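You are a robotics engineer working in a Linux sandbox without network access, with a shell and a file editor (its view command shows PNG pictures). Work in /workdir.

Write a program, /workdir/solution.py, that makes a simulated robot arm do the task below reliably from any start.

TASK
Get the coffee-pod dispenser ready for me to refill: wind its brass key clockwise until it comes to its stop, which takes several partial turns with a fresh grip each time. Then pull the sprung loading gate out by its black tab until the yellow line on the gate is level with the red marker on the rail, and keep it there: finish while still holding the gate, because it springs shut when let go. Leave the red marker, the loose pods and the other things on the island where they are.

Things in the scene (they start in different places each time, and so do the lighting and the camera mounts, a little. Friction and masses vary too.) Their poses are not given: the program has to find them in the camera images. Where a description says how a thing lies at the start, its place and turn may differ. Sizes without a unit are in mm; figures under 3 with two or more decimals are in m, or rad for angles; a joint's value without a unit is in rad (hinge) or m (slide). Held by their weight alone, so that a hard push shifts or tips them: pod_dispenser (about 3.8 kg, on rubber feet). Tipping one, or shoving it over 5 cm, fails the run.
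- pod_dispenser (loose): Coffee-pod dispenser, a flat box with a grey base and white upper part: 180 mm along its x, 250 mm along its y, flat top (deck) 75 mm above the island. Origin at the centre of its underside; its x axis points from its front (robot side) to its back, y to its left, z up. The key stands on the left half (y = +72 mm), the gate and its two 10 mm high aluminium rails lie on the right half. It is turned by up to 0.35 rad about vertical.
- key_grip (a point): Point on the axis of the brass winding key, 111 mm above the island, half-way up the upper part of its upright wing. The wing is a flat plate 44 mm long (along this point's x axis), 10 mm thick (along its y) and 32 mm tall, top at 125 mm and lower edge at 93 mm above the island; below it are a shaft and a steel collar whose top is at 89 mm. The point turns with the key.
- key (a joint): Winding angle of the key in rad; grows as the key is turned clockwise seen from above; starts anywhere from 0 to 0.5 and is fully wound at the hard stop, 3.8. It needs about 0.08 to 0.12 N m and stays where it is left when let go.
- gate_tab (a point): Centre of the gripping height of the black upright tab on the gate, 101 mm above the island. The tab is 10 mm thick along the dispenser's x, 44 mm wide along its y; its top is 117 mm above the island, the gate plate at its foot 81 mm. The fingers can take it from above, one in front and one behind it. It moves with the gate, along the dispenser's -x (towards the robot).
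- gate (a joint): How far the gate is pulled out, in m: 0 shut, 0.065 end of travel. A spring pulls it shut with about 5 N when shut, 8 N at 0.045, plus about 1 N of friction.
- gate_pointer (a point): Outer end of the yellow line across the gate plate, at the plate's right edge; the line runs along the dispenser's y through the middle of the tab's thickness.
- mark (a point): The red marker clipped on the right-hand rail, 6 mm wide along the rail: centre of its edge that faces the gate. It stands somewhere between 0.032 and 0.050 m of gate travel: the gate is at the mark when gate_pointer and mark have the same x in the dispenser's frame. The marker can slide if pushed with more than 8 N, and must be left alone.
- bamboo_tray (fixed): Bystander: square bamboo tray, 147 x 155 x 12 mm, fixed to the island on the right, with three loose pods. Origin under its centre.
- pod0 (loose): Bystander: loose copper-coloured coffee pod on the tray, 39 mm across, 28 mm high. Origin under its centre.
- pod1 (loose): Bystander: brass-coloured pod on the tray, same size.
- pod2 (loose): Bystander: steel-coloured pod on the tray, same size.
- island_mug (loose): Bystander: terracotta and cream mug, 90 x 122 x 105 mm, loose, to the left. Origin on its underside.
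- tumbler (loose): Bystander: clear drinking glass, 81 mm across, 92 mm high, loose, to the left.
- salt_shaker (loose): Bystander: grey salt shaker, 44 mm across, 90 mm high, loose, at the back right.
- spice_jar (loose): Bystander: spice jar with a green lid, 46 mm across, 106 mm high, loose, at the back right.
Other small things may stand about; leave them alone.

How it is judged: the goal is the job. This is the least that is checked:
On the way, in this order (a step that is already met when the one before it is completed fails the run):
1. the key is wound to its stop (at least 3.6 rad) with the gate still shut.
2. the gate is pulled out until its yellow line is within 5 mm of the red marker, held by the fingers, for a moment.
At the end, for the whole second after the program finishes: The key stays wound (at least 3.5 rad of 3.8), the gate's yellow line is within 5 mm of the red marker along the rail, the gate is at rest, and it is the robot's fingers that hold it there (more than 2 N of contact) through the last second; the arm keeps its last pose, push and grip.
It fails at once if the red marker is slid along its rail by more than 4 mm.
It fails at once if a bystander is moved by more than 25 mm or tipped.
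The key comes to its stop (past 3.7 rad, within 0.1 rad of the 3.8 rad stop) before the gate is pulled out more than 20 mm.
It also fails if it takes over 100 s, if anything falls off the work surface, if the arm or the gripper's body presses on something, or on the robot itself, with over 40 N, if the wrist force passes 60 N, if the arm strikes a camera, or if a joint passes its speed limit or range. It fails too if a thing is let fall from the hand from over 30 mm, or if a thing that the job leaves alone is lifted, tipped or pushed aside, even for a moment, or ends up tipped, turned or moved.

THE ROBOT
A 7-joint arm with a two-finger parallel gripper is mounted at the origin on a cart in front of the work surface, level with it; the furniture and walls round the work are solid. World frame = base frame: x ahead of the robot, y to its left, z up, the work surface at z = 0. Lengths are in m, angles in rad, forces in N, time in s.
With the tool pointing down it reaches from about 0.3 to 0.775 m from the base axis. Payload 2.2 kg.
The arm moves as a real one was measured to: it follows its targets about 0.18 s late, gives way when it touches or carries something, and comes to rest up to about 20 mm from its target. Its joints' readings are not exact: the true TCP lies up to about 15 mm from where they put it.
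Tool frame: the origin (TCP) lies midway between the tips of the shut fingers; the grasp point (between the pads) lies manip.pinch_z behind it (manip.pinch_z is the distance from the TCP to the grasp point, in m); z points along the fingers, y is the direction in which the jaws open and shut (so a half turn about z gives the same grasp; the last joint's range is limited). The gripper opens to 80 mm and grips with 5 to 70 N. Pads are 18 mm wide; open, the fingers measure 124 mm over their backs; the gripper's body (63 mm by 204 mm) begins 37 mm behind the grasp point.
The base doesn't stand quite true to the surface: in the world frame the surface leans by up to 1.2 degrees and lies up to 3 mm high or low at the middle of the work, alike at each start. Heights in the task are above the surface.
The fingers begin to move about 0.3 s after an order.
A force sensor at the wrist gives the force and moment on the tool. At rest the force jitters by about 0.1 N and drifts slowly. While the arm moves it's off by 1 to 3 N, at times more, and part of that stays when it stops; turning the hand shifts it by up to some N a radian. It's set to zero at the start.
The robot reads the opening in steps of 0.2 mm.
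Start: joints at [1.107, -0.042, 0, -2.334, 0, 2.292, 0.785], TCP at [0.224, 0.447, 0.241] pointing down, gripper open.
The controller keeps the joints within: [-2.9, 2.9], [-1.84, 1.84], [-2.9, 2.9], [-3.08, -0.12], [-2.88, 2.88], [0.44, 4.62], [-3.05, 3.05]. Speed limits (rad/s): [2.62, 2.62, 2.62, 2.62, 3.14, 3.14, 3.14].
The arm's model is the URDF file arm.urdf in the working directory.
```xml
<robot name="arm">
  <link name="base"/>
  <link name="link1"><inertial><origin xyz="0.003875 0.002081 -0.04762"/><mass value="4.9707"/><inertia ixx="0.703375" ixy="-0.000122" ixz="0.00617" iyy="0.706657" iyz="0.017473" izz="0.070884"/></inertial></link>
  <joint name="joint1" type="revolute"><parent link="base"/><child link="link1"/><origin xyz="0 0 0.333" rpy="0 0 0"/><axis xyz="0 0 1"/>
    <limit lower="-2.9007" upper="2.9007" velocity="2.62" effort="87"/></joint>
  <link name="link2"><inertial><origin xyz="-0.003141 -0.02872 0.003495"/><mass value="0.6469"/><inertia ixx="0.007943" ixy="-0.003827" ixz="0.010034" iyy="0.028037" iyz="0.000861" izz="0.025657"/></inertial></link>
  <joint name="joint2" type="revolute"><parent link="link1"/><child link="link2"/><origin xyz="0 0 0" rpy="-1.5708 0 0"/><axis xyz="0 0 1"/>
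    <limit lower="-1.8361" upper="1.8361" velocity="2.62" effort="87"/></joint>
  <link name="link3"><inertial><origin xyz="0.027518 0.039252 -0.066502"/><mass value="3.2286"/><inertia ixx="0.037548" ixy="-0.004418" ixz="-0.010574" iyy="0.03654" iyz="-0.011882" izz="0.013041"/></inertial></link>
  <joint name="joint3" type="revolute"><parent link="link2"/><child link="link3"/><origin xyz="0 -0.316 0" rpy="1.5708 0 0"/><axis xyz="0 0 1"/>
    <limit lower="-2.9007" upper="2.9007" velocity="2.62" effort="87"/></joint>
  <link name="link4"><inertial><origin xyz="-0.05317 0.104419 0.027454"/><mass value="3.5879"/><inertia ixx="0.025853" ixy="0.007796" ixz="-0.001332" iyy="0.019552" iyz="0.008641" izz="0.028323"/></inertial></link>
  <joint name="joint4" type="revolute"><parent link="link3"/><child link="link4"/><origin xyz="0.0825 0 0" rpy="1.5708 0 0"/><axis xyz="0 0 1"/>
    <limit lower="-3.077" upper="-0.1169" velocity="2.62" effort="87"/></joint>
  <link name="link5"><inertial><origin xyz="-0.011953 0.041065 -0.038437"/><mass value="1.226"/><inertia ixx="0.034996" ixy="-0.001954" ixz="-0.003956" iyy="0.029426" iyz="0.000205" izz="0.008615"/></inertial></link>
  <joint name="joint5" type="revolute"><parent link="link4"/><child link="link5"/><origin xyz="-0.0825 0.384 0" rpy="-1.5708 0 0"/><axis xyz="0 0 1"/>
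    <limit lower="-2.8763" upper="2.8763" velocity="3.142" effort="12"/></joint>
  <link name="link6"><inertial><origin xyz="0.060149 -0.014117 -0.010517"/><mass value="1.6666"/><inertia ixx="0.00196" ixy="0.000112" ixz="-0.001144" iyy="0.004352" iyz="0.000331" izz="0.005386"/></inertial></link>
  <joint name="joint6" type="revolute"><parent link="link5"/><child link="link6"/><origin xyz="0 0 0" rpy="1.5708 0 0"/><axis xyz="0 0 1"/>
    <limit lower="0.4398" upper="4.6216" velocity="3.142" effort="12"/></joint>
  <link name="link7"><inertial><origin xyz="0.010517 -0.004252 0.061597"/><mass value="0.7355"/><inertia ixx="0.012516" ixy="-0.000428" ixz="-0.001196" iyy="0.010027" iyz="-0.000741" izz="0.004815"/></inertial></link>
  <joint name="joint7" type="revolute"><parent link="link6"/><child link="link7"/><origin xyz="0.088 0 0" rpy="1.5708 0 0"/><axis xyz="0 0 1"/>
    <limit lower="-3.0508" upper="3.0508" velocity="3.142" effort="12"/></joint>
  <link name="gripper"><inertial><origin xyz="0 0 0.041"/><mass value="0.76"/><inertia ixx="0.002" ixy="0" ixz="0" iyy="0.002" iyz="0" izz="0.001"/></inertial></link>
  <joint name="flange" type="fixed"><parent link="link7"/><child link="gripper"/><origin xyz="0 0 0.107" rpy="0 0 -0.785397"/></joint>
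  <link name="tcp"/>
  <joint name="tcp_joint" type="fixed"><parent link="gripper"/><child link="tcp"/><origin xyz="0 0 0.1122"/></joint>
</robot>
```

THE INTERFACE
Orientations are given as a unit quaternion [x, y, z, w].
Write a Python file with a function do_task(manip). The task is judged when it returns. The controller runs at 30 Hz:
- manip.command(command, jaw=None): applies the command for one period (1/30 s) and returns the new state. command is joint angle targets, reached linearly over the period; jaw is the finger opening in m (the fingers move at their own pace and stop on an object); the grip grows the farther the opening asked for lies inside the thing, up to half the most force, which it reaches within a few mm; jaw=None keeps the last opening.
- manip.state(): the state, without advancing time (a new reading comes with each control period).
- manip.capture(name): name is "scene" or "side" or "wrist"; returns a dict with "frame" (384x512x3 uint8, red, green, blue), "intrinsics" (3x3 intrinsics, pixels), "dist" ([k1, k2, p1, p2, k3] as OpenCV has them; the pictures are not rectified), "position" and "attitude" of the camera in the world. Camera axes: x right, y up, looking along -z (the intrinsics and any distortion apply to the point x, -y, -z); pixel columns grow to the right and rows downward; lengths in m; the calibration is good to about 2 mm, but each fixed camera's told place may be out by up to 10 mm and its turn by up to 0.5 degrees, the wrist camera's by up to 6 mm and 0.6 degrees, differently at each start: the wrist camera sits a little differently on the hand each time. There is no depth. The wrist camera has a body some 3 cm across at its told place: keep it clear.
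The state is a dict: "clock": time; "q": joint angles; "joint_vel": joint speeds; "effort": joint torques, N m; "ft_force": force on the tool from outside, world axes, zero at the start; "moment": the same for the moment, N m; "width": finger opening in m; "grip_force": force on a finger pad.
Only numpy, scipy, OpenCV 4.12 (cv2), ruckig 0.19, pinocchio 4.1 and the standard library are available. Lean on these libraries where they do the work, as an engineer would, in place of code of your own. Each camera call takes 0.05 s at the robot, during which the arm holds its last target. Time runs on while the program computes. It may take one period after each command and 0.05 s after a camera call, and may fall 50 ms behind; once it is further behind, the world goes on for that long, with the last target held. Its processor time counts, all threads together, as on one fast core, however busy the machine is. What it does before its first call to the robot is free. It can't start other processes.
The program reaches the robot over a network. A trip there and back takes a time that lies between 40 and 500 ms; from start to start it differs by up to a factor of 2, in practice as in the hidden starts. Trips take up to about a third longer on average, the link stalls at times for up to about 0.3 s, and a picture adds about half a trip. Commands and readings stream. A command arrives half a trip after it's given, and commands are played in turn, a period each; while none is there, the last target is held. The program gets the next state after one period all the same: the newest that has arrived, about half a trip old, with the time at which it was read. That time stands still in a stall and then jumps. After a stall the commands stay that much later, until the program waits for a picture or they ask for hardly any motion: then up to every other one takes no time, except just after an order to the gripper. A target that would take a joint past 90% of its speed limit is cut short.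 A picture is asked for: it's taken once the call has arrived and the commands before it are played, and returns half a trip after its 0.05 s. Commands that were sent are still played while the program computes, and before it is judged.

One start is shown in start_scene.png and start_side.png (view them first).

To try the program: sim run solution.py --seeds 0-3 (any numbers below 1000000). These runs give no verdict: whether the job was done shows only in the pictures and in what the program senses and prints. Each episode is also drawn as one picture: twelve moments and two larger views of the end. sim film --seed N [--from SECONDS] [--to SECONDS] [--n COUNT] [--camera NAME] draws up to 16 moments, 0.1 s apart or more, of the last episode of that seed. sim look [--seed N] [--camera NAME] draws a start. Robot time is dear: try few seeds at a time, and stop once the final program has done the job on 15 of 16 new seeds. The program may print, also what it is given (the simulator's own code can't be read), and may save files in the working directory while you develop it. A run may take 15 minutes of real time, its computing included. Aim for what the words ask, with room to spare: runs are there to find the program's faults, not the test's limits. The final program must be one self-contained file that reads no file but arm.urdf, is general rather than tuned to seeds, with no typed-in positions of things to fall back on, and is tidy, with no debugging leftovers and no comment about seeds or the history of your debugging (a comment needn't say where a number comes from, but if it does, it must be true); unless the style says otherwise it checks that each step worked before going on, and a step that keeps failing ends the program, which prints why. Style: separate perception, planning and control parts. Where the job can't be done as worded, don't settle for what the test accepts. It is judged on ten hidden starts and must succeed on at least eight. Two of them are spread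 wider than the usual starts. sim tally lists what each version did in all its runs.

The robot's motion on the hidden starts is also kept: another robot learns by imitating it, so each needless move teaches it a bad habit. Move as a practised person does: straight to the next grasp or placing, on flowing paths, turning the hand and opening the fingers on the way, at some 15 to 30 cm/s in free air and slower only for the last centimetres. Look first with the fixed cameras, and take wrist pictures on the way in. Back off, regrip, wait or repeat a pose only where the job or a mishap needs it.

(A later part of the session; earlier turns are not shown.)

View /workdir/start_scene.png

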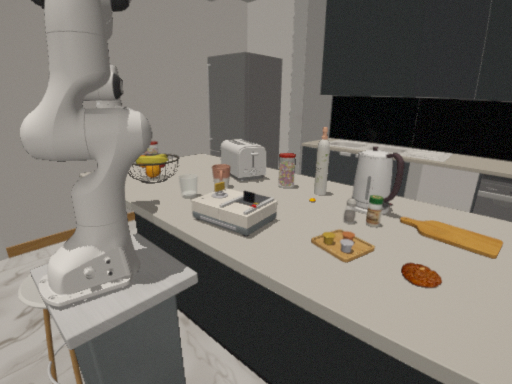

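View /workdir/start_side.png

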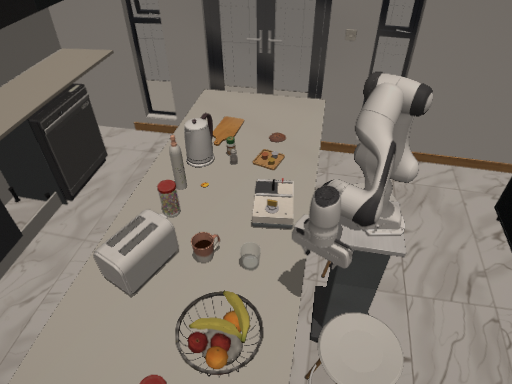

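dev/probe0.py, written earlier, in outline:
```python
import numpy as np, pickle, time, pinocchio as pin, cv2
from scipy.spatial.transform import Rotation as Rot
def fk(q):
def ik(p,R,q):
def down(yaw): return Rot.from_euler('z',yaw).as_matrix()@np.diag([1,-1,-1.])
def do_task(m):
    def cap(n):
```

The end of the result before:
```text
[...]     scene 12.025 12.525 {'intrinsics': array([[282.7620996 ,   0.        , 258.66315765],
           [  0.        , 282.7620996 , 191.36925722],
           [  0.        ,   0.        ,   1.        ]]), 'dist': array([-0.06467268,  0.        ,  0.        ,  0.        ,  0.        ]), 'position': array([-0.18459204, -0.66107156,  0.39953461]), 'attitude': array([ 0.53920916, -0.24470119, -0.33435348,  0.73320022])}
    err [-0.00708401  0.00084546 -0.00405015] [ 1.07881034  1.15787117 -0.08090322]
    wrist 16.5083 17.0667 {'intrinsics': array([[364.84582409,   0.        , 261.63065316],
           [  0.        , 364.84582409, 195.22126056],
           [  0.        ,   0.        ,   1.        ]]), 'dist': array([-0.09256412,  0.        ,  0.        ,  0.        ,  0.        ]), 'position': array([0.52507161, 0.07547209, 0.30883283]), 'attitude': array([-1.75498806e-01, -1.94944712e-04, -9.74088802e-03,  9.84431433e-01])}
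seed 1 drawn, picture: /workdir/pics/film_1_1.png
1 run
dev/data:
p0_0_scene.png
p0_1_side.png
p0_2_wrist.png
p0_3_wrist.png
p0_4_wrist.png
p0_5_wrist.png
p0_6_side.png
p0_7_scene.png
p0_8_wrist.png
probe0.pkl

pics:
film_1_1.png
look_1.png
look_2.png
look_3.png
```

```bash
cd /workdir/dev; python3 -c "
import cv2,numpy as np
a=[cv2.imread(f'data/p0_{i}_wrist.png') for i in (3,4,5,8)]
cv2.imwrite('v.png',cv2.resize(np.vstack([np.hstack(a[:2]),np.hstack(a[2:])]),None,fx=1.8,fy=1.8,interpolation=cv2.INTER_CUBIC))
a=cv2.imread('data/p0_1_side.png')[150:246,200:296];b=cv2.imread('data/p0_0_scene.png')[150:246,230:326]
cv2.imwrite('v2.png',cv2.resize(np.hstack([a,b]),None,fx=8,fy=8,interpolation=cv2.INTER_CUBIC))
"
```

View /workdir/dev/v.png

View /workdir/dev/v2.png

View /workdir/pics/film_1_1.png

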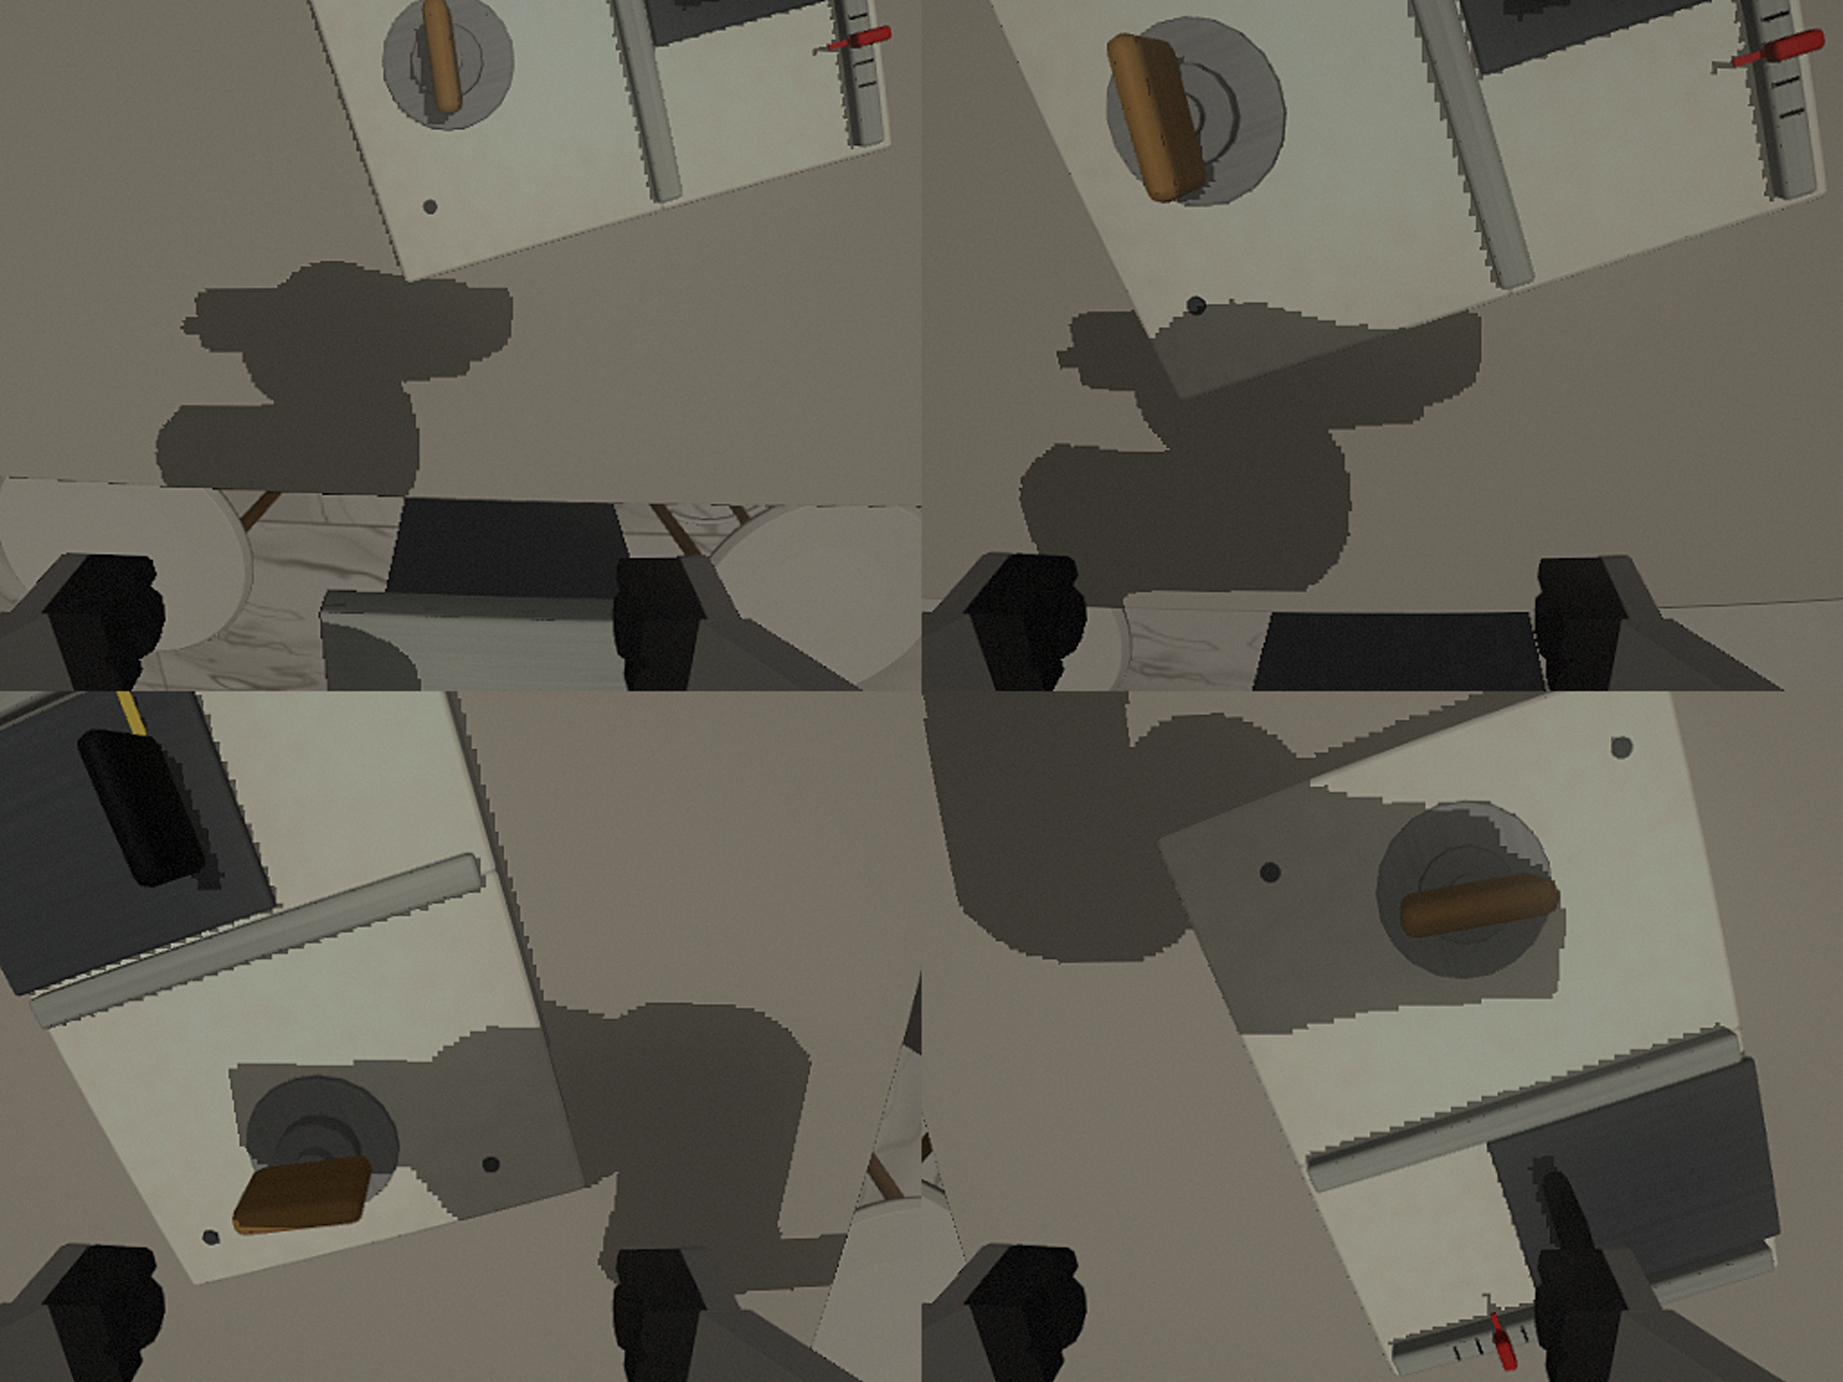

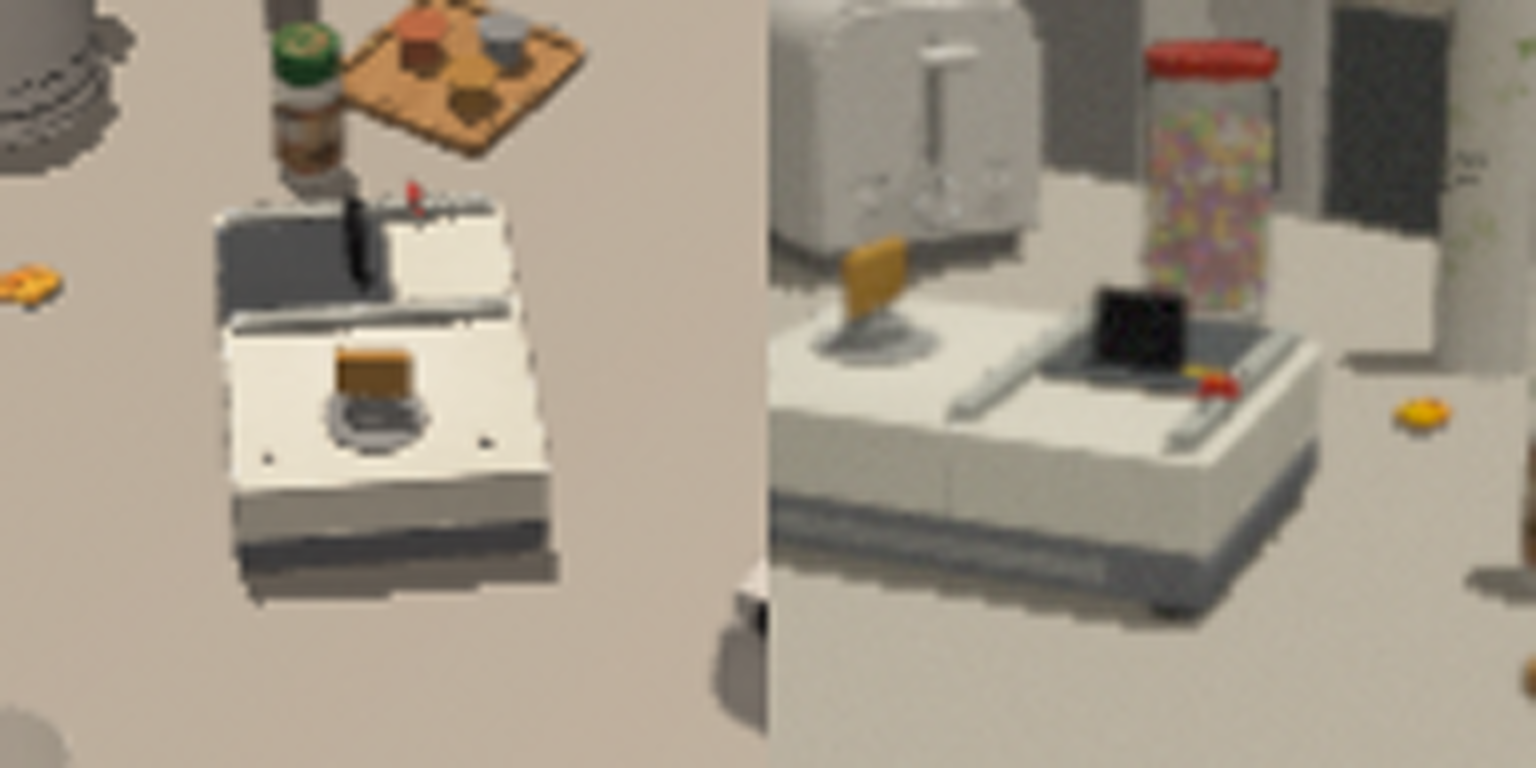

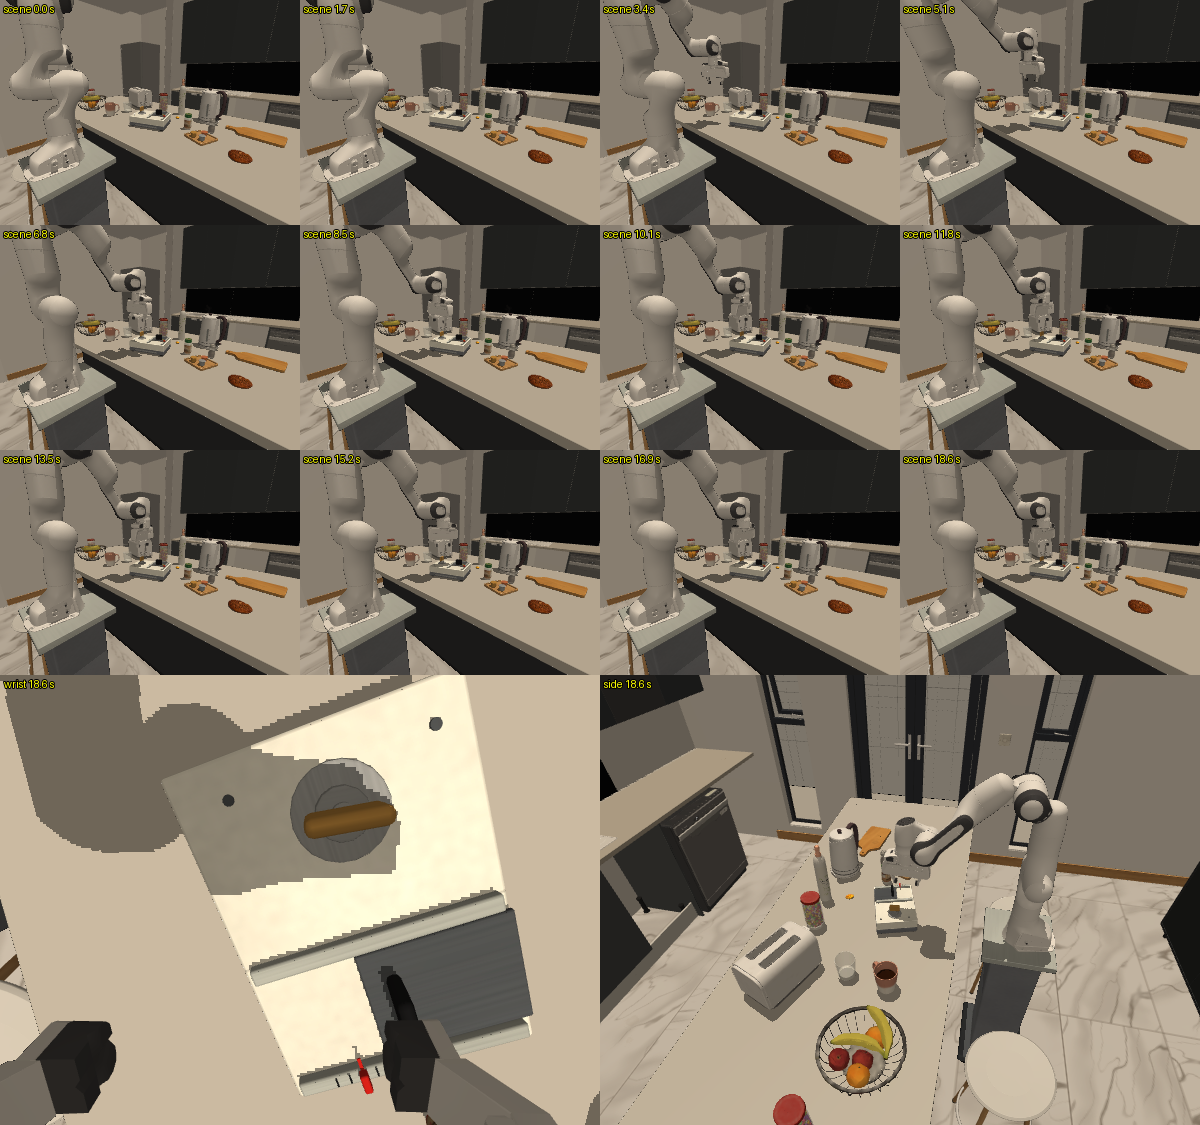

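```bash
cd /workdir; cat > dev/an0.py <<'E'
import sys; sys.path.insert(0,'dev')
from probe0 import *
np.set_printoptions(precision=4,suppress=True,linewidth=200)
log,caps=pickle.load(open('dev/data/probe0.pkl','rb'))
for n,c,s in caps:
    if n=='wrist':
        T=fk(s['q']); R=Rot.from_quat(c['attitude']).as_matrix()
        print(T.rotation.T@(c['position']-T.translation), Rot.from_matrix(T.rotation.T@R).as_euler('xyz',degrees=True))
for i,(c,s) in enumerate(log):
    if i%4==0:
        g=pin.computeGeneralizedGravity(model,data,s['q'])
        print(i,'%.3f'%s['clock'],(c-s['q'])*1000//.1/10,(s['effort']-g).round(2),s['ft_force'].round(1),s['moment'].round(2))
E
python3 dev/an0.py
```

```text
[ 0.0748  0.0111 -0.0929] [159.7981   0.0215  90.0408]
[ 0.0748  0.0111 -0.0929] [159.798    0.0215  90.0411]
[ 0.0748  0.0111 -0.0929] [159.7982   0.0217  90.0403]
[ 0.0748  0.0111 -0.0929] [159.7989   0.0212  90.0404]
[ 0.0748  0.0111 -0.0929] [159.798    0.0205  90.04  ]
0 1.417 [-0.1 -0.1  0.   0.   0.  -0.1  0. ] [-0.09 -0.19 -0.09  0.48 -0.01  0.08 -0.05] [ 0.   0.1 -0.1] [ 0. -0. -0.]
4 1.567 [-2.7 -0.7  0.  -0.2  0.  -0.6  0.2] [-0.08 -0.18 -0.09  0.48  0.01  0.08 -0.05] [ 0.  -0.  -0.1] [ 0. -0. -0.]
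8 1.692 [-14.3  -3.6  -0.1  -0.6  -0.1  -2.9   1.5] [-0.09 -0.18 -0.09  0.48 -0.    0.08 -0.05] [-0.1  0.  -0. ] [ 0. -0.  0.]
12 1.808 [-39.4  -9.8   0.   -1.6   0.   -7.9   4.3] [-0.11  0.26 -0.11  0.1  -0.   -0.03 -0.05] [-0.   0.3  0.3] [ 0.02 -0.   -0.01]
16 1.925 [-80.2 -20.9   0.   -2.6  -0.1 -16.    8.9] [-0.5  -0.12 -0.39  0.4   0.01  0.04 -0.  ] [ 0.1 -0.1  0.1] [0. 0. 0.]
20 2.092 [-134.9  -35.7    0.2   -4.7    0.   -27.4   15.2] [-1.92 -0.44 -1.46  0.48  0.06 -0.03  0.16] [-0.3  0.4 -0.1] [0.03 0.04 0.01]
24 2.208 [-194.8  -53.3    0.3   -7.7    0.   -41.8   23.2] [-2.31 -1.05 -1.79  0.7   0.07 -0.12  0.22] [-0.1  1.2 -0.4] [0.04 0.07 0.  ]
28 2.358 [-244.7  -74.1    0.8  -11.2    0.   -58.6   32.5] [-2.36 -2.27 -1.86  1.16  0.07 -0.29  0.28] [-0.8  0.5  0.5] [0.05 0.04 0.  ]
32 2.500 [-286.5  -95.5    1.9  -15.1    0.   -77.3   42.9] [-0.96 -2.92 -0.69  1.26  0.04 -0.63  0.23] [0.6 0.5 0. ] [ 0.   -0.04 -0.  ]
36 2.592 [-347.5 -115.5    3.   -19.2    0.   -94.1   53.9] [-2.13 -3.22 -1.62  1.34  0.11 -0.63  0.46] [-0.6  1.2 -0.1] [ 0.04  0.03 -0.  ]
40 2.758 [-359.8 -122.8    3.9  -23.3    0.   -96.5   63.6] [-2.35 -3.02 -1.8   1.05  0.12 -0.63  0.58] [-1.9 -0.1  1.7] [0.05 0.02 0.01]
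44 2.900 [-361.5 -124.9    5.1  -27.2    0.   -94.4   69.5] [-1.73 -2.72 -1.3   0.63  0.09 -0.64  0.58] [-1.6  0.3  0.1] [ 0.02 -0.02 -0.01]
48 3.025 [-357.7 -125.6    6.2  -30.9    0.   -91.3   73.3] [-1.28 -2.6  -0.88  0.29  0.08 -0.65  0.58] [-1.1 -1.4 -0.3] [ 0.01 -0.05  0.  ]
52 3.167 [-327.  -120.1    7.3  -33.7    0.   -82.5   72.9] [-0.9  -2.55 -0.52  0.06  0.06 -0.64  0.58] [-1.6 -0.4  0.4] [-0.   -0.06 -0.02]
56 3.300 [-289.5 -111.7    8.1  -33.7    0.   -73.9   70.2] [-0.55 -2.49 -0.2   0.11  0.06 -0.64  0.56] [-1.8 -0.1 -0.7] [-0.03 -0.06 -0.  ]
60 3.425 [-247.1 -100.7    8.5  -31.4    0.   -65.2   66.1] [-0.24 -2.37  0.09  0.18  0.07 -0.63  0.55] [-0.7 -0.7  0.5] [-0.06 -0.06 -0.01]
64 3.533 [-206.8  -89.4    8.7  -28.4    0.   -57.1   61.5] [-0.01 -2.23  0.32  0.22  0.08 -0.62  0.54] [-5.5 -1.2 -0.2] [-0.08 -0.05 -0.03]
68 3.692 [-135.3  -68.9    8.7  -22.9    0.   -42.8   52.3] [ 0.63 -1.98  0.89  0.24  0.1  -0.6   0.47] [-4.1 -1.6 -0.7] [-0.1  -0.03 -0.02]
72 3.833 [-84.2 -53.1   8.8 -18.1   0.  -32.9  44.8] [ 0.06 -1.94  0.54  0.31  0.12 -0.6   0.52] [-3.7 -0.9 -0.3] [-0.08 -0.01 -0.02]
76 3.950 [-51.2 -42.8   8.8 -14.7   0.  -26.4  37.5] [ 0.   -1.94  0.56  0.36  0.12 -0.59  0.51] [-4.9 -1.2 -1.7] [-0.07 -0.01 -0.01]
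80 4.083 [-24.8 -34.6   8.8 -11.9   0.  -21.5  32.1] [ 0.11 -1.92  0.69  0.38  0.15 -0.58  0.51] [-4.  -1.   0.2] [-0.07  0.   -0.03]
84 4.217 [-11.5 -30.    8.8 -10.    0.  -19.2  28.3] [-0.03 -1.95  0.64  0.39  0.16 -0.59  0.51] [-4.  -1.1  0.1] [-0.08  0.01 -0.03]
88 4.367 [ -8.5 -28.4   8.8  -9.    0.  -18.8  24.6] [-0.42 -2.08  0.4   0.44  0.15 -0.57  0.5 ] [-4.1 -0.2  0.2] [-0.01 -0.   -0.02]
92 4.483 [ -8.5 -28.3   8.8  -8.6   0.  -18.8  23.2] [-0.42 -2.13  0.4   0.49  0.15 -0.56  0.5 ] [-4.2 -0.4  0. ] [-0.03  0.   -0.02]
96 4.625 [ -8.5 -28.3   8.8  -8.4   0.  -18.8  22.7] [-0.42 -2.12  0.39  0.47  0.16 -0.56  0.51] [-4.1 -0.4 -0.1] [-0.03  0.   -0.03]
100 4.750 [ -8.5 -28.3   8.8  -8.4   0.  -18.8  22.5] [-0.42 -2.13  0.39  0.47  0.16 -0.56  0.51] [-4.1 -0.3 -0.1] [-0.03  0.01 -0.02]
104 4.883 [ -8.5 -28.3   8.8  -8.4   0.  -18.8  22.5] [-0.42 -2.12  0.39  0.47  0.15 -0.56  0.51] [-4.2 -0.4 -0.2] [-0.03  0.   -0.03]
108 5.483 [ -9.8 -25.8   8.8  -8.9   0.  -15.8  21.2] [-0.42 -2.12  0.4   0.47  0.16 -0.56  0.51] [-4.2 -0.2 -0.1] [-0.03  0.   -0.03]
112 5.642 [-17.  -11.4   8.8 -11.8   0.    1.5  14. ] [-0.42 -2.12  0.39  0.46  0.16 -0.56  0.51] [-4.1 -0.3 -0.1] [-0.01 -0.   -0.02]
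116 5.775 [-31.8  18.2   8.8 -17.7   0.   37.   -0.7] [-0.42 -2.11  0.39  0.47  0.16 -0.56  0.51] [-4.3 -0.2 -0. ] [-0.   -0.   -0.02]
120 5.917 [-52.4  59.6   8.8 -25.7   0.   86.6 -21.4] [-0.76 -1.57  0.16  0.27  0.14 -0.39  0.48] [-4.2 -0.3 -0. ] [-0.01 -0.01 -0.02]
124 6.058 [-74.  105.4   8.8 -32.1   0.  141.6 -44.3] [-1.   -0.66 -0.01  0.22  0.08  0.06  0.37] [-3.9 -0.4  0.4] [ 0.01 -0.01 -0.03]
128 6.183 [-89.  146.3   8.8 -34.1   0.  189.  -64.9] [-1.25  1.55 -0.17 -0.3  -0.04  0.65  0.06] [-4.3  0.   0.6] [-0.    0.03 -0.02]
132 6.317 [-90.3 163.7   8.8 -27.5   0.  196.1 -79.7] [-1.16  2.47 -0.06 -0.56 -0.22  0.54 -0.45] [-4.8 -0.1  0.3] [ 0.01  0.02 -0.02]
136 6.433 [-80.7 149.4   8.8 -18.5  -0.1 170.  -81.6] [-1.08  1.71 -0.   -0.22 -0.24  0.52 -0.54] [-3.8  0.5  0.9] [-0.01  0.01 -0.03]
140 6.550 [-61.9 110.8   8.8  -9.5  -0.1 123.4 -67. ] [-0.78  0.42  0.2   0.26 -0.21  0.52 -0.52] [-4.5  0.6  0.7] [-0.02 -0.02 -0.02]
144 6.717 [-34.7  49.8   8.8  -1.9  -0.1  60.  -41.9] [-0.27 -1.11  0.57  0.83 -0.2   0.54 -0.5 ] [-5.  -2.   0.1] [-0.04 -0.03 -0.02]
148 6.800 [-24.5  25.4   8.8  -0.4   0.   36.9 -32.2] [-0.13 -1.53  0.71  1.   -0.2   0.56 -0.49] [-4.6 -0.2 -1.7] [-0.05 -0.04 -0.03]
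152 6.967 [-14.   -2.5   8.8  -0.1  -0.1  12.9 -22. ] [-0.17 -1.49  0.71  1.13 -0.2   0.57 -0.5 ] [-4.5 -0.3 -0.1] [-0.06 -0.03 -0.02]
156 7.117 [-13.1  -6.1   8.8  -0.1  -0.1   9.6 -21. ] [-0.39 -0.78  0.58  0.84 -0.21  0.52 -0.51] [-4.4 -0.3  0.1] [-0.03 -0.02 -0.02]
160 7.242 [-13.1  -6.1   8.8  -0.1  -0.1   9.3 -21. ] [-0.39 -0.81  0.58  0.86 -0.21  0.54 -0.51] [-4.2 -0.4 -0.1] [-0.01 -0.02 -0.02]
164 7.358 [-13.1  -6.1   8.8  -0.1  -0.1   9.3 -21. ] [-0.39 -0.81  0.58  0.88 -0.2   0.55 -0.51] [-4.3 -0.4  0.2] [-0.01 -0.03 -0.02]
168 7.508 [-13.1  -6.1   8.8  -0.1  -0.1   9.3 -21. ] [-0.38 -0.81  0.58  0.88 -0.21  0.55 -0.5 ] [-4.4 -0.4  0.2] [-0.02 -0.03 -0.03]
172 8.158 [-13.1  -6.1   8.8   0.    0.    9.2 -20.5] [-0.38 -0.81  0.58  0.87 -0.2   0.55 -0.51] [-4.2 -0.2  0. ] [-0.02 -0.02 -0.02]
176 8.258 [-13.1  -5.1   8.8   1.1  -0.1   9.   -7.6] [-0.39 -0.81  0.58  0.87 -0.2   0.55 -0.51] [-4.2 -0.4  0.1] [-0.03 -0.02 -0.02]
180 8.425 [-13.1  -2.2   8.8   4.7  -0.1   8.3  34.7] [-0.39 -0.81  0.58  0.87 -0.2   0.55 -0.51] [-4.3 -0.5  0.1] [-0.02 -0.02 -0.03]
184 8.558 [-13.1   3.4   8.8  11.6  -0.1   7.  115.1] [-0.41 -0.81  0.55  0.89 -0.19  0.56 -0.47] [-4.3 -0.5  0.1] [-0.03 -0.02 -0.03]
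188 8.692 [-13.1  11.7   8.8  22.   -0.1   4.9 235. ] [-0.67 -0.77  0.3   0.97 -0.    0.56 -0.04] [-4.3 -0.4  0.1] [-0.03 -0.02 -0.03]
192 8.817 [-12.4  22.4   8.8  35.3  -0.1   2.  387.2] [-0.83 -0.66  0.05  1.2   0.28  0.56  0.67] [-4.3 -0.5  0.1] [-0.02 -0.02 -0.  ]
196 8.933 [-10.9  34.9   8.8  50.8  -0.1  -1.8 534.2] [-0.61 -0.5   0.24  1.56  0.23  0.56  0.66] [-4.8 -0.2 -0.5] [-0.02 -0.02 -0.01]
200 9.092 [-10.6  48.4   8.8  67.5  -0.1  -6.5 635.8] [-0.63 -0.2   0.24  2.22  0.21  0.57  0.68] [-4.9 -0.2 -0.3] [-0.02 -0.02 -0.02]
204 9.217 [-10.6  61.6   8.8  83.2  -0.1 -10.6 716.5] [-0.56  0.19  0.3   2.58  0.17  0.58  0.66] [-4.9  0.3  0.5] [-0.02  0.   -0.03]
208 9.292 [-10.6  72.6   8.8  95.6  -0.1 -13.6 813.5] [-0.54  0.37  0.33  2.5   0.15  0.51  0.65] [-5.   1.1  0. ] [-0.02  0.   -0.03]
212 9.475 [-10.6  71.7   8.8  93.2  -0.1 -16.2 729.6] [-0.46  0.29  0.41  2.37  0.12  0.37  0.62] [-6.5  1.2 -0.2] [-0.02 -0.   -0.05]
216 9.625 [-10.6  64.7   8.8  86.3  -0.1 -18.2 635.2] [-0.41  0.03  0.45  2.4   0.1   0.27  0.58] [-6.5  1.4  0.8] [-0.01 -0.01 -0.08]
220 9.750 [-10.6  56.4   8.8  78.2  -0.1 -19.6 538.6] [-0.4  -0.13  0.47  2.42  0.1   0.19  0.54] [-6.4  2.8  0.8] [-0.01 -0.02 -0.09]
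224 9.875 [-10.6  46.3   8.8  67.7  -0.1 -20.3 416.8] [-0.39 -0.23  0.47  2.42  0.1   0.12  0.5 ] [-6.   3.2  0.8] [-0.01 -0.03 -0.12]
228 9.975 [-10.6  38.    8.8  58.7  -0.1 -20.5 314.2] [-0.41 -0.28  0.46  2.42  0.11  0.06  0.47] [-6.5  4.1 -0.2] [-0.01 -0.02 -0.12]
232 10.133 [-10.6  26.3   8.8  45.9  -0.1 -20.5 170.2] [-0.43 -0.34  0.42  2.43  0.14 -0.01  0.44] [-5.7  4.3  0.3] [-0.01 -0.03 -0.12]
236 10.242 [-10.6  20.6   8.8  39.6  -0.1 -20.5 101.8] [-0.47 -0.36  0.4   2.44  0.16 -0.04  0.43] [-5.9  4.7  0.7] [-0.   -0.05 -0.14]
240 10.417 [-10.6  15.2   8.8  33.8  -0.1 -20.5  41.8] [-0.54 -0.36  0.32  2.47  0.21 -0.06  0.46] [-6.1  5.  -0. ] [-0.   -0.03 -0.13]
244 10.550 [-10.6  13.8   8.8  32.3  -0.1 -20.5  26.9] [-0.59 -0.31  0.27  2.51  0.25 -0.06  0.49] [-5.9  5.  -0. ] [-0.02 -0.03 -0.12]
248 10.675 [-10.6  13.7   8.8  32.   -0.1 -20.5  22.9] [-0.61 -0.28  0.25  2.51  0.26 -0.06  0.51] [-6.   5.   0.1] [-0.02 -0.03 -0.12]
252 10.800 [-10.6  13.7   8.8  32.   -0.1 -20.5  21.7] [-0.62 -0.28  0.25  2.52  0.27 -0.06  0.51] [-6.   5.1  0.1] [-0.01 -0.03 -0.12]
256 10.942 [-10.6  13.7   8.8  32.   -0.1 -20.5  21.4] [-0.62 -0.28  0.24  2.52  0.27 -0.06  0.51] [-5.9  5.1  0.2] [-0.02 -0.02 -0.11]
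260 11.092 [-10.6  13.7   8.8  32.   -0.1 -20.5  21.3] [-0.62 -0.28  0.25  2.52  0.27 -0.06  0.51] [-5.9  5.   0.1] [-0.01 -0.03 -0.12]
264 12.675 [-10.6  13.7   8.8  32.   -0.1 -20.5  18.7] [-0.63 -0.29  0.24  2.52  0.27 -0.06  0.52] [-5.8  5.1  0.1] [-0.01 -0.03 -0.11]
268 12.800 [-10.6  13.7   8.8  32.   -0.1 -20.5   2. ] [-0.63 -0.28  0.24  2.52  0.27 -0.06  0.52] [-5.8  5.1  0.2] [-0.02 -0.03 -0.11]
272 12.917 [-10.6  13.7   8.8  32.   -0.1 -20.5 -39.1] [-0.62 -0.29  0.25  2.52  0.27 -0.06  0.51] [-6.   5.   0.2] [-0.01 -0.02 -0.11]
276 13.033 [ -10.6   13.7    8.8   32.    -0.1  -20.5 -111.5] [-0.57 -0.28  0.3   2.52  0.23 -0.06  0.42] [-5.9  5.1  0.1] [-0.01 -0.02 -0.12]
280 13.192 [ -10.6   13.7    8.8   32.    -0.1  -20.5 -218.7] [-0.24 -0.29  0.62  2.53  0.01 -0.06 -0.11] [-5.9  5.   0. ] [-0.02 -0.03 -0.11]
284 13.325 [ -10.6   13.7    8.8   32.    -0.1  -20.5 -355.6] [ 0.06 -0.29  0.92  2.53 -0.21 -0.06 -0.64] [-5.8  5.3  0. ] [-0.01 -0.03 -0.13]
288 13.458 [ -10.6   13.7    8.8   31.9   -0.1  -20.5 -488.4] [-0.   -0.28  0.86  2.52 -0.16 -0.07 -0.63] [-6.1  4.5  0.2] [-0.01 -0.03 -0.13]
292 13.575 [ -10.6   13.7    8.8   31.9   -0.1  -20.5 -625.6] [-0.04 -0.28  0.82  2.51 -0.14 -0.07 -0.65] [-6.3  4.4  0.3] [-0.   -0.02 -0.12]
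296 13.733 [ -10.6   13.7    8.8   31.9   -0.1  -20.5 -746.4] [-0.01 -0.26  0.85  2.49 -0.15 -0.08 -0.71] [-6.2  4.3  0.1] [-0.01 -0.02 -0.13]
300 13.867 [ -10.6   13.7    8.8   31.8   -0.1  -20.5 -861. ] [-0.1  -0.25  0.76  2.47 -0.09 -0.09 -0.68] [-5.9  3.5 -0.1] [-0.01 -0.   -0.11]
304 13.967 [ -10.6   13.7    8.8   31.7   -0.1  -20.5 -992.3] [-0.15 -0.24  0.72  2.45 -0.06 -0.11 -0.67] [-6.6  3.5  0.2] [-0.01 -0.02 -0.11]
308 14.125 [  -10.6    13.7     8.8    31.6    -0.1   -20.5 -1014.5] [-0.2  -0.2   0.65  2.41 -0.03 -0.13 -0.66] [-6.   2.2 -0. ] [-0.01 -0.   -0.09]
312 14.258 [  -10.6    13.7     8.8    31.4    -0.1   -20.5 -1040.8] [-0.24 -0.17  0.62  2.37 -0.01 -0.14 -0.65] [-6.3  0.6  1.2] [-0.02  0.   -0.07]
316 14.408 [  -10.6    13.7     8.8    31.2    -0.1   -20.5 -1003.5] [-0.28 -0.14  0.59  2.32 -0.   -0.17 -0.63] [-5.4  1.   0.3] [-0.02  0.01 -0.04]
320 14.475 [  -10.6    13.7     8.8    31.1    -0.1   -20.5 -1095.1] [-0.29 -0.12  0.57  2.31  0.   -0.16 -0.62] [-5.6  1.4 -0.3] [-0.02  0.   -0.04]
324 14.658 [ -10.6   13.7    8.8   30.9   -0.1  -20.5 -931.7] [-0.3  -0.11  0.55  2.28  0.   -0.17 -0.59] [-2.9 -0.8  0.3] [-0.03  0.01 -0.  ]
328 14.792 [ -10.6   13.7    8.8   30.8   -0.1  -20.5 -839. ] [-0.32 -0.1   0.55  2.28 -0.01 -0.17 -0.56] [-1.8 -1.3  0. ] [-0.03  0.01 -0.  ]
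332 14.933 [ -10.6   13.7    8.8   30.7   -0.1  -20.5 -710.9] [-0.31 -0.11  0.55  2.28 -0.02 -0.16 -0.54] [-1.7 -1.  -0.3] [-0.04  0.01  0.01]
336 15.042 [ -10.6   13.7    8.8   30.7   -0.1  -20.5 -622.6] [-0.3  -0.12  0.58  2.3  -0.04 -0.16 -0.53] [-0.8 -0.7  0.1] [-0.04  0.   -0.  ]
340 15.208 [ -10.6   13.7    8.8   30.7   -0.1  -20.5 -440.2] [-0.26 -0.13  0.59  2.29 -0.07 -0.14 -0.49] [-0.5 -0.6 -0.8] [-0.04  0.    0.01]
344 15.300 [ -10.6   13.7    8.8   30.7   -0.1  -20.5 -357.6] [-0.24 -0.14  0.62  2.31 -0.08 -0.14 -0.47] [ 0.   0.8 -0.6] [-0.05  0.01  0.01]
348 15.475 [ -10.6   13.7    8.8   30.7   -0.1  -20.5 -200.1] [-0.19 -0.15  0.68  2.32 -0.11 -0.13 -0.46] [0.8 0.3 0.2] [-0.05  0.01  0.01]
352 15.533 [ -10.6   13.7    8.8   30.7   -0.1  -20.5 -158.6] [-0.18 -0.15  0.69  2.32 -0.13 -0.13 -0.45] [ 0.6  1.1 -0.1] [-0.06 -0.    0.02]
356 15.725 [-10.6  13.7   8.8  30.7  -0.1 -20.5 -65.5] [-0.12 -0.16  0.75  2.33 -0.17 -0.12 -0.45] [ 1.   1.1 -0.4] [-0.06  0.01 -0.01]
360 15.808 [-10.6  13.7   8.8  30.7  -0.1 -20.5 -43.9] [-0.09 -0.16  0.77  2.33 -0.19 -0.12 -0.46] [ 1.3  1.4 -0.4] [-0.06 -0.01  0.  ]
364 16.008 [-10.6  13.7   8.8  30.7  -0.1 -20.5 -23.2] [-0.03 -0.16  0.83  2.33 -0.23 -0.12 -0.49] [ 1.1  1.1 -0.1] [-0.06 -0.   -0.01]
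368 16.133 [-10.6  13.7   8.8  30.7  -0.1 -20.5 -20.5] [-0.02 -0.16  0.84  2.33 -0.24 -0.12 -0.51] [ 0.9  1.3 -0.1] [-0.05 -0.   -0.01]
372 16.242 [-10.6  13.7   8.8  30.7  -0.1 -20.5 -19.7] [-0.01 -0.16  0.85  2.33 -0.24 -0.12 -0.51] [1.  1.3 0.1] [-0.06  0.   -0.01]
376 16.400 [-10.6  13.7   8.8  30.7  -0.1 -20.5 -19.4] [-0.01 -0.16  0.85  2.34 -0.24 -0.12 -0.52] [ 1.2  1.2 -0.1] [-0.05 -0.01 -0.01]
380 16.508 [-10.6  13.7   8.8  30.7  -0.1 -20.5 -19.4] [-0.01 -0.16  0.85  2.33 -0.24 -0.12 -0.51] [ 1.1  1.2 -0.1] [-0.06 -0.   -0.01]
```

```bash
cd /workdir; cat > dev/plot.py <<'E'
import numpy as np, cv2
COL=[(200,0,0),(0,0,220),(0,150,0),(0,140,220),(160,0,160),(120,120,0),(0,0,0)]
def panel(series,title='',w=600,h=240,dots=False,ylim=None):
    im=np.full((h,w,3),255,np.uint8)
    xs=np.concatenate([np.asarray(s[0],float) for s in series]);ys=np.concatenate([np.asarray(s[1],float) for s in series])
    x0,x1=xs.min(),xs.max()+1e-9;y0,y1=ylim or (ys.min(),ys.max()+1e-9)
    f=lambda x,y:np.c_[50+(np.asarray(x)-x0)/(x1-x0)*(w-60),h-20-(np.asarray(y)-y0)/(y1-y0)*(h-40)].round().clip(-1e4,1e4).astype(np.int32)
    def ticks(a,b):
        st=10**np.floor(np.log10((b-a)/4));st*=[k for k in(1,2,5,10) if (b-a)/st/k<=10][0];return np.arange(np.ceil(a/st)*st,b,st)
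    for v in ticks(y0,y1):
        p=f([x0,x1],[v,v]);cv2.line(im,tuple(p[0]),tuple(p[1]),(150,)*3 if abs(v)<1e-12 else (225,)*3);cv2.putText(im,'%.4g'%round(v,8),(2,p[0][1]+4),0,.35,(0,0,0))
    for v in ticks(x0,x1):
        p=f([v,v],[y0,y1]);cv2.line(im,tuple(p[0]),tuple(p[1]),(225,)*3);cv2.putText(im,'%.4g'%round(v,8),(p[0][0]-8,h-5),0,.35,(0,0,0))
    for i,s in enumerate(series):
        p=f(s[0],s[1])
        if dots:
            for a in p: cv2.circle(im,tuple(a),1,COL[i%7],-1)
        else: cv2.polylines(im,[p],False,COL[i%7],1,cv2.LINE_AA)
    cv2.putText(im,title,(55,13),0,.45,(0,0,0));return im
def grid(ps,n,name='dev/v.png'):
    ps=list(ps)
    while len(ps)%n: ps.append(np.full_like(ps[0],255))
    cv2.imwrite(name,np.vstack([np.hstack(ps[i:i+n]) for i in range(0,len(ps),n)]))
E
cat > dev/an1.py <<'E'
import sys; sys.path.insert(0,'dev')
from probe0 import *
from plot import *
np.set_printoptions(precision=3,suppress=True,linewidth=200)
log,caps=pickle.load(open('dev/data/probe0.pkl','rb'))
C=np.array([c for c,s in log]);g=lambda k:np.array([s[k] for c,s in log])
t=g('clock');Q=g('q');V=g('joint_vel');E=g('effort')
G=np.array([pin.computeGeneralizedGravity(model,data,q).copy() for q in Q])
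segs=np.cumsum([0,105,66,90,120]);
tc=np.zeros(len(t))
for a,b in zip(segs,segs[1:]):
    k=np.arange(b-a)/30; tc[a:b]=k+np.median(t[a:b]-k)
Js=[pin.computeFrameJacobian(model,data,q,fid,pin.LOCAL_WORLD_ALIGNED).copy() for q in Q]
for d in np.arange(0.1,0.5,0.02):
    Cd=np.array([np.interp(t-d,tc,C[:,j]) for j in range(7)]).T
    A=[];
    for i in range(len(t)):
        e=Cd[i]-Q[i];J=Js[i];v=V[i]
        A.append(np.c_[np.diag(e),J[:3].T@J[:3]@e,J[3:].T@J[3:]@e,-np.diag(v),-J[:3].T@J[:3]@v,-J[3:].T@J[3:]@v,np.eye(7)])
    A=np.vstack(A);y=(E-G).ravel();x=np.linalg.lstsq(A,y,rcond=None)[0]
    print('%.2f'%d,np.std(A@x-y).round(3),x)
ok=np.r_[True,np.diff(t)>1e-6]
from scipy.signal import savgol_filter
tt=np.arange(t[0],t[-1],1/60);Vi=np.array([np.interp(tt,t[ok],V[ok,j]) for j in range(7)]).T
Ai=savgol_filter(Vi,11,2,deriv=1,delta=1/60,axis=0);A=np.array([np.interp(t,tt,Ai[:,j]) for j in range(7)]).T
F=E-np.array([pin.rnea(model,data,q,v,a).copy() for q,v,a in zip(Q,V,A)])
grid([panel([(V[:,j],F[:,j])],f'j{j+1}',dots=True) for j in range(7)]+[panel([(t,t-tc)],'jit')],2)
E
python3 dev/an1.py
```

View /workdir/dev/v.png

```text
0.10 0.324 [   9.994   21.836  100.219   33.28  2704.556    4.742    0.686   32.683    0.851    4.146    3.665   11.51     6.275    3.742   -0.456   -0.059    5.938    0.252   -0.26    -0.69    -0.373    0.881
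    0.068   -0.046    0.083]
0.12 0.316 [  10.814   23.056   99.631   33.878 2671.606    5.299    0.836   37.112    0.943    4.271    4.01    12.044    6.428    3.805   -0.27    -0.009    6.903    0.275   -0.251   -0.675   -0.366    0.861
    0.069   -0.044    0.083]
0.14 0.306 [  11.738   24.334   99.014   34.378 2632.859    5.947    1.026   42.471    1.055    4.4      4.353   12.532    6.533    3.87    -0.062    0.051    8.022    0.303   -0.24    -0.657   -0.358    0.839
    0.069   -0.042    0.082]
0.16 0.297 [  12.761   25.67    98.39    34.756 2589.922    6.695    1.266   48.934    1.19     4.524    4.693   12.99     6.587    3.924    0.17     0.123    9.293    0.334   -0.227   -0.636   -0.349    0.815
    0.07    -0.04     0.081]
0.18 0.286 [  13.924   27.063   97.823   34.988 2540.001    7.562    1.575   56.752    1.359    4.648    5.029   13.342    6.587    3.96     0.426    0.211   10.733    0.373   -0.213   -0.611   -0.341    0.789
    0.071   -0.038    0.08 ]
0.20 0.276 [  15.255   28.499   97.405   35.042 2482.628    8.571    1.971   66.288    1.574    4.772    5.355   13.545    6.541    3.99     0.711    0.317   12.371    0.42    -0.195   -0.581   -0.332    0.76
    0.071   -0.036    0.079]
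0.22 0.264 [  16.752   29.986   97.171   34.894 2418.683    9.726    2.483   77.746    1.851    4.883    5.676   13.566    6.45     3.973    1.02     0.444   14.157    0.48    -0.175   -0.546   -0.324    0.727
    0.073   -0.034    0.077]
0.24 0.252 [  18.518   31.507   97.323   34.499 2342.639   11.058    3.147   91.719    2.225    4.998    5.988   13.246    6.318    3.93     1.357    0.598   16.139    0.558   -0.151   -0.503   -0.319    0.689
    0.074   -0.033    0.074]
0.26 0.238 [  20.515   33.059   98.036   33.839 2258.167   12.552    3.992  108.42     2.729    5.088    6.29    12.592    6.162    3.829    1.706    0.778   18.209    0.658   -0.123   -0.453   -0.316    0.646
    0.075   -0.033    0.07 ]
0.28 0.224 [  22.765   34.65    99.489   32.869 2158.124   14.212    5.064  128.432    3.432    5.144    6.593   11.431    5.985    3.649    2.064    0.984   20.34     0.792   -0.09    -0.394   -0.318    0.596
    0.077   -0.034    0.066]
0.30 0.209 [  25.147   36.243  102.096   31.583 2045.18    15.979    6.364  151.982    4.405    5.128    6.88     9.609    5.81     3.406    2.403    1.204   22.378    0.963   -0.054   -0.324   -0.327    0.538
    0.079   -0.038    0.061]
0.32 0.194 [  27.06    37.879  105.923   29.995 1927.057   17.782    7.86   178.843    5.695    4.929    7.173    7.21     5.651    3.061    2.697    1.417   24.064    1.168   -0.021   -0.245   -0.344    0.473
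    0.081   -0.046    0.054]
0.34 0.181 [  27.593   39.529  111.652   28.108 1809.356   19.565    9.445  208.934    7.266    4.442    7.455    3.906    5.51     2.727    2.926    1.589   25.209    1.379   -0.001   -0.157   -0.375    0.401
    0.084   -0.057    0.047]
0.36 0.174 [  24.729   41.232  119.427   26.068 1743.238   21.283   10.943  239.772    8.769    3.492    7.715    0.119    5.38     2.505    3.064    1.681   25.271    1.516   -0.015   -0.067   -0.421    0.33
    0.087   -0.07     0.039]
0.38 0.178 [  16.484   43.052  129.022   24.006 1750.561   23.077   12.186  268.571    9.637    2.073    7.942   -3.973    5.205    2.57     3.125    1.67    23.914    1.488   -0.087    0.017   -0.485    0.266
    0.089   -0.078    0.034]
0.40 0.191 [   2.581   44.881  139.447   22.258 1856.335   24.966   13.064  290.431    9.37     0.486    8.034   -7.887    4.932    2.983    3.086    1.553   20.792    1.26    -0.221    0.079   -0.56     0.224
    0.09    -0.076    0.031]
0.42 0.21 [ -13.079   46.562  148.397   21.075 2006.414   26.783   13.511  302.954    8.21    -0.658    7.925  -10.628    4.548    3.531    2.914    1.345   16.105    0.931   -0.379    0.114   -0.628    0.206
    0.09    -0.063    0.03 ]
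0.44 0.23 [ -27.541   47.803  155.469   20.556 2139.803   28.261   13.564  306.372    6.681   -1.109    7.534  -12.441    4.053    4.1      2.583    1.077   10.414    0.608   -0.529    0.123   -0.687    0.209
    0.09    -0.045    0.031]
0.46 0.249 [ -37.421   48.479  159.874   20.615 2228.423   29.162   13.342  303.185    5.367   -0.841    6.88   -12.775    3.512    4.565    2.097    0.783    4.298    0.363   -0.635    0.113   -0.726    0.225
    0.088   -0.028    0.032]
0.48 0.266 [ -43.055   48.61   162.074   21.094 2256.469   29.547   12.963  295.718    4.382   -0.131    6.025  -11.984    2.924    4.949    1.509    0.488   -1.797    0.192   -0.699    0.092   -0.75     0.248
    0.087   -0.014    0.035]
```

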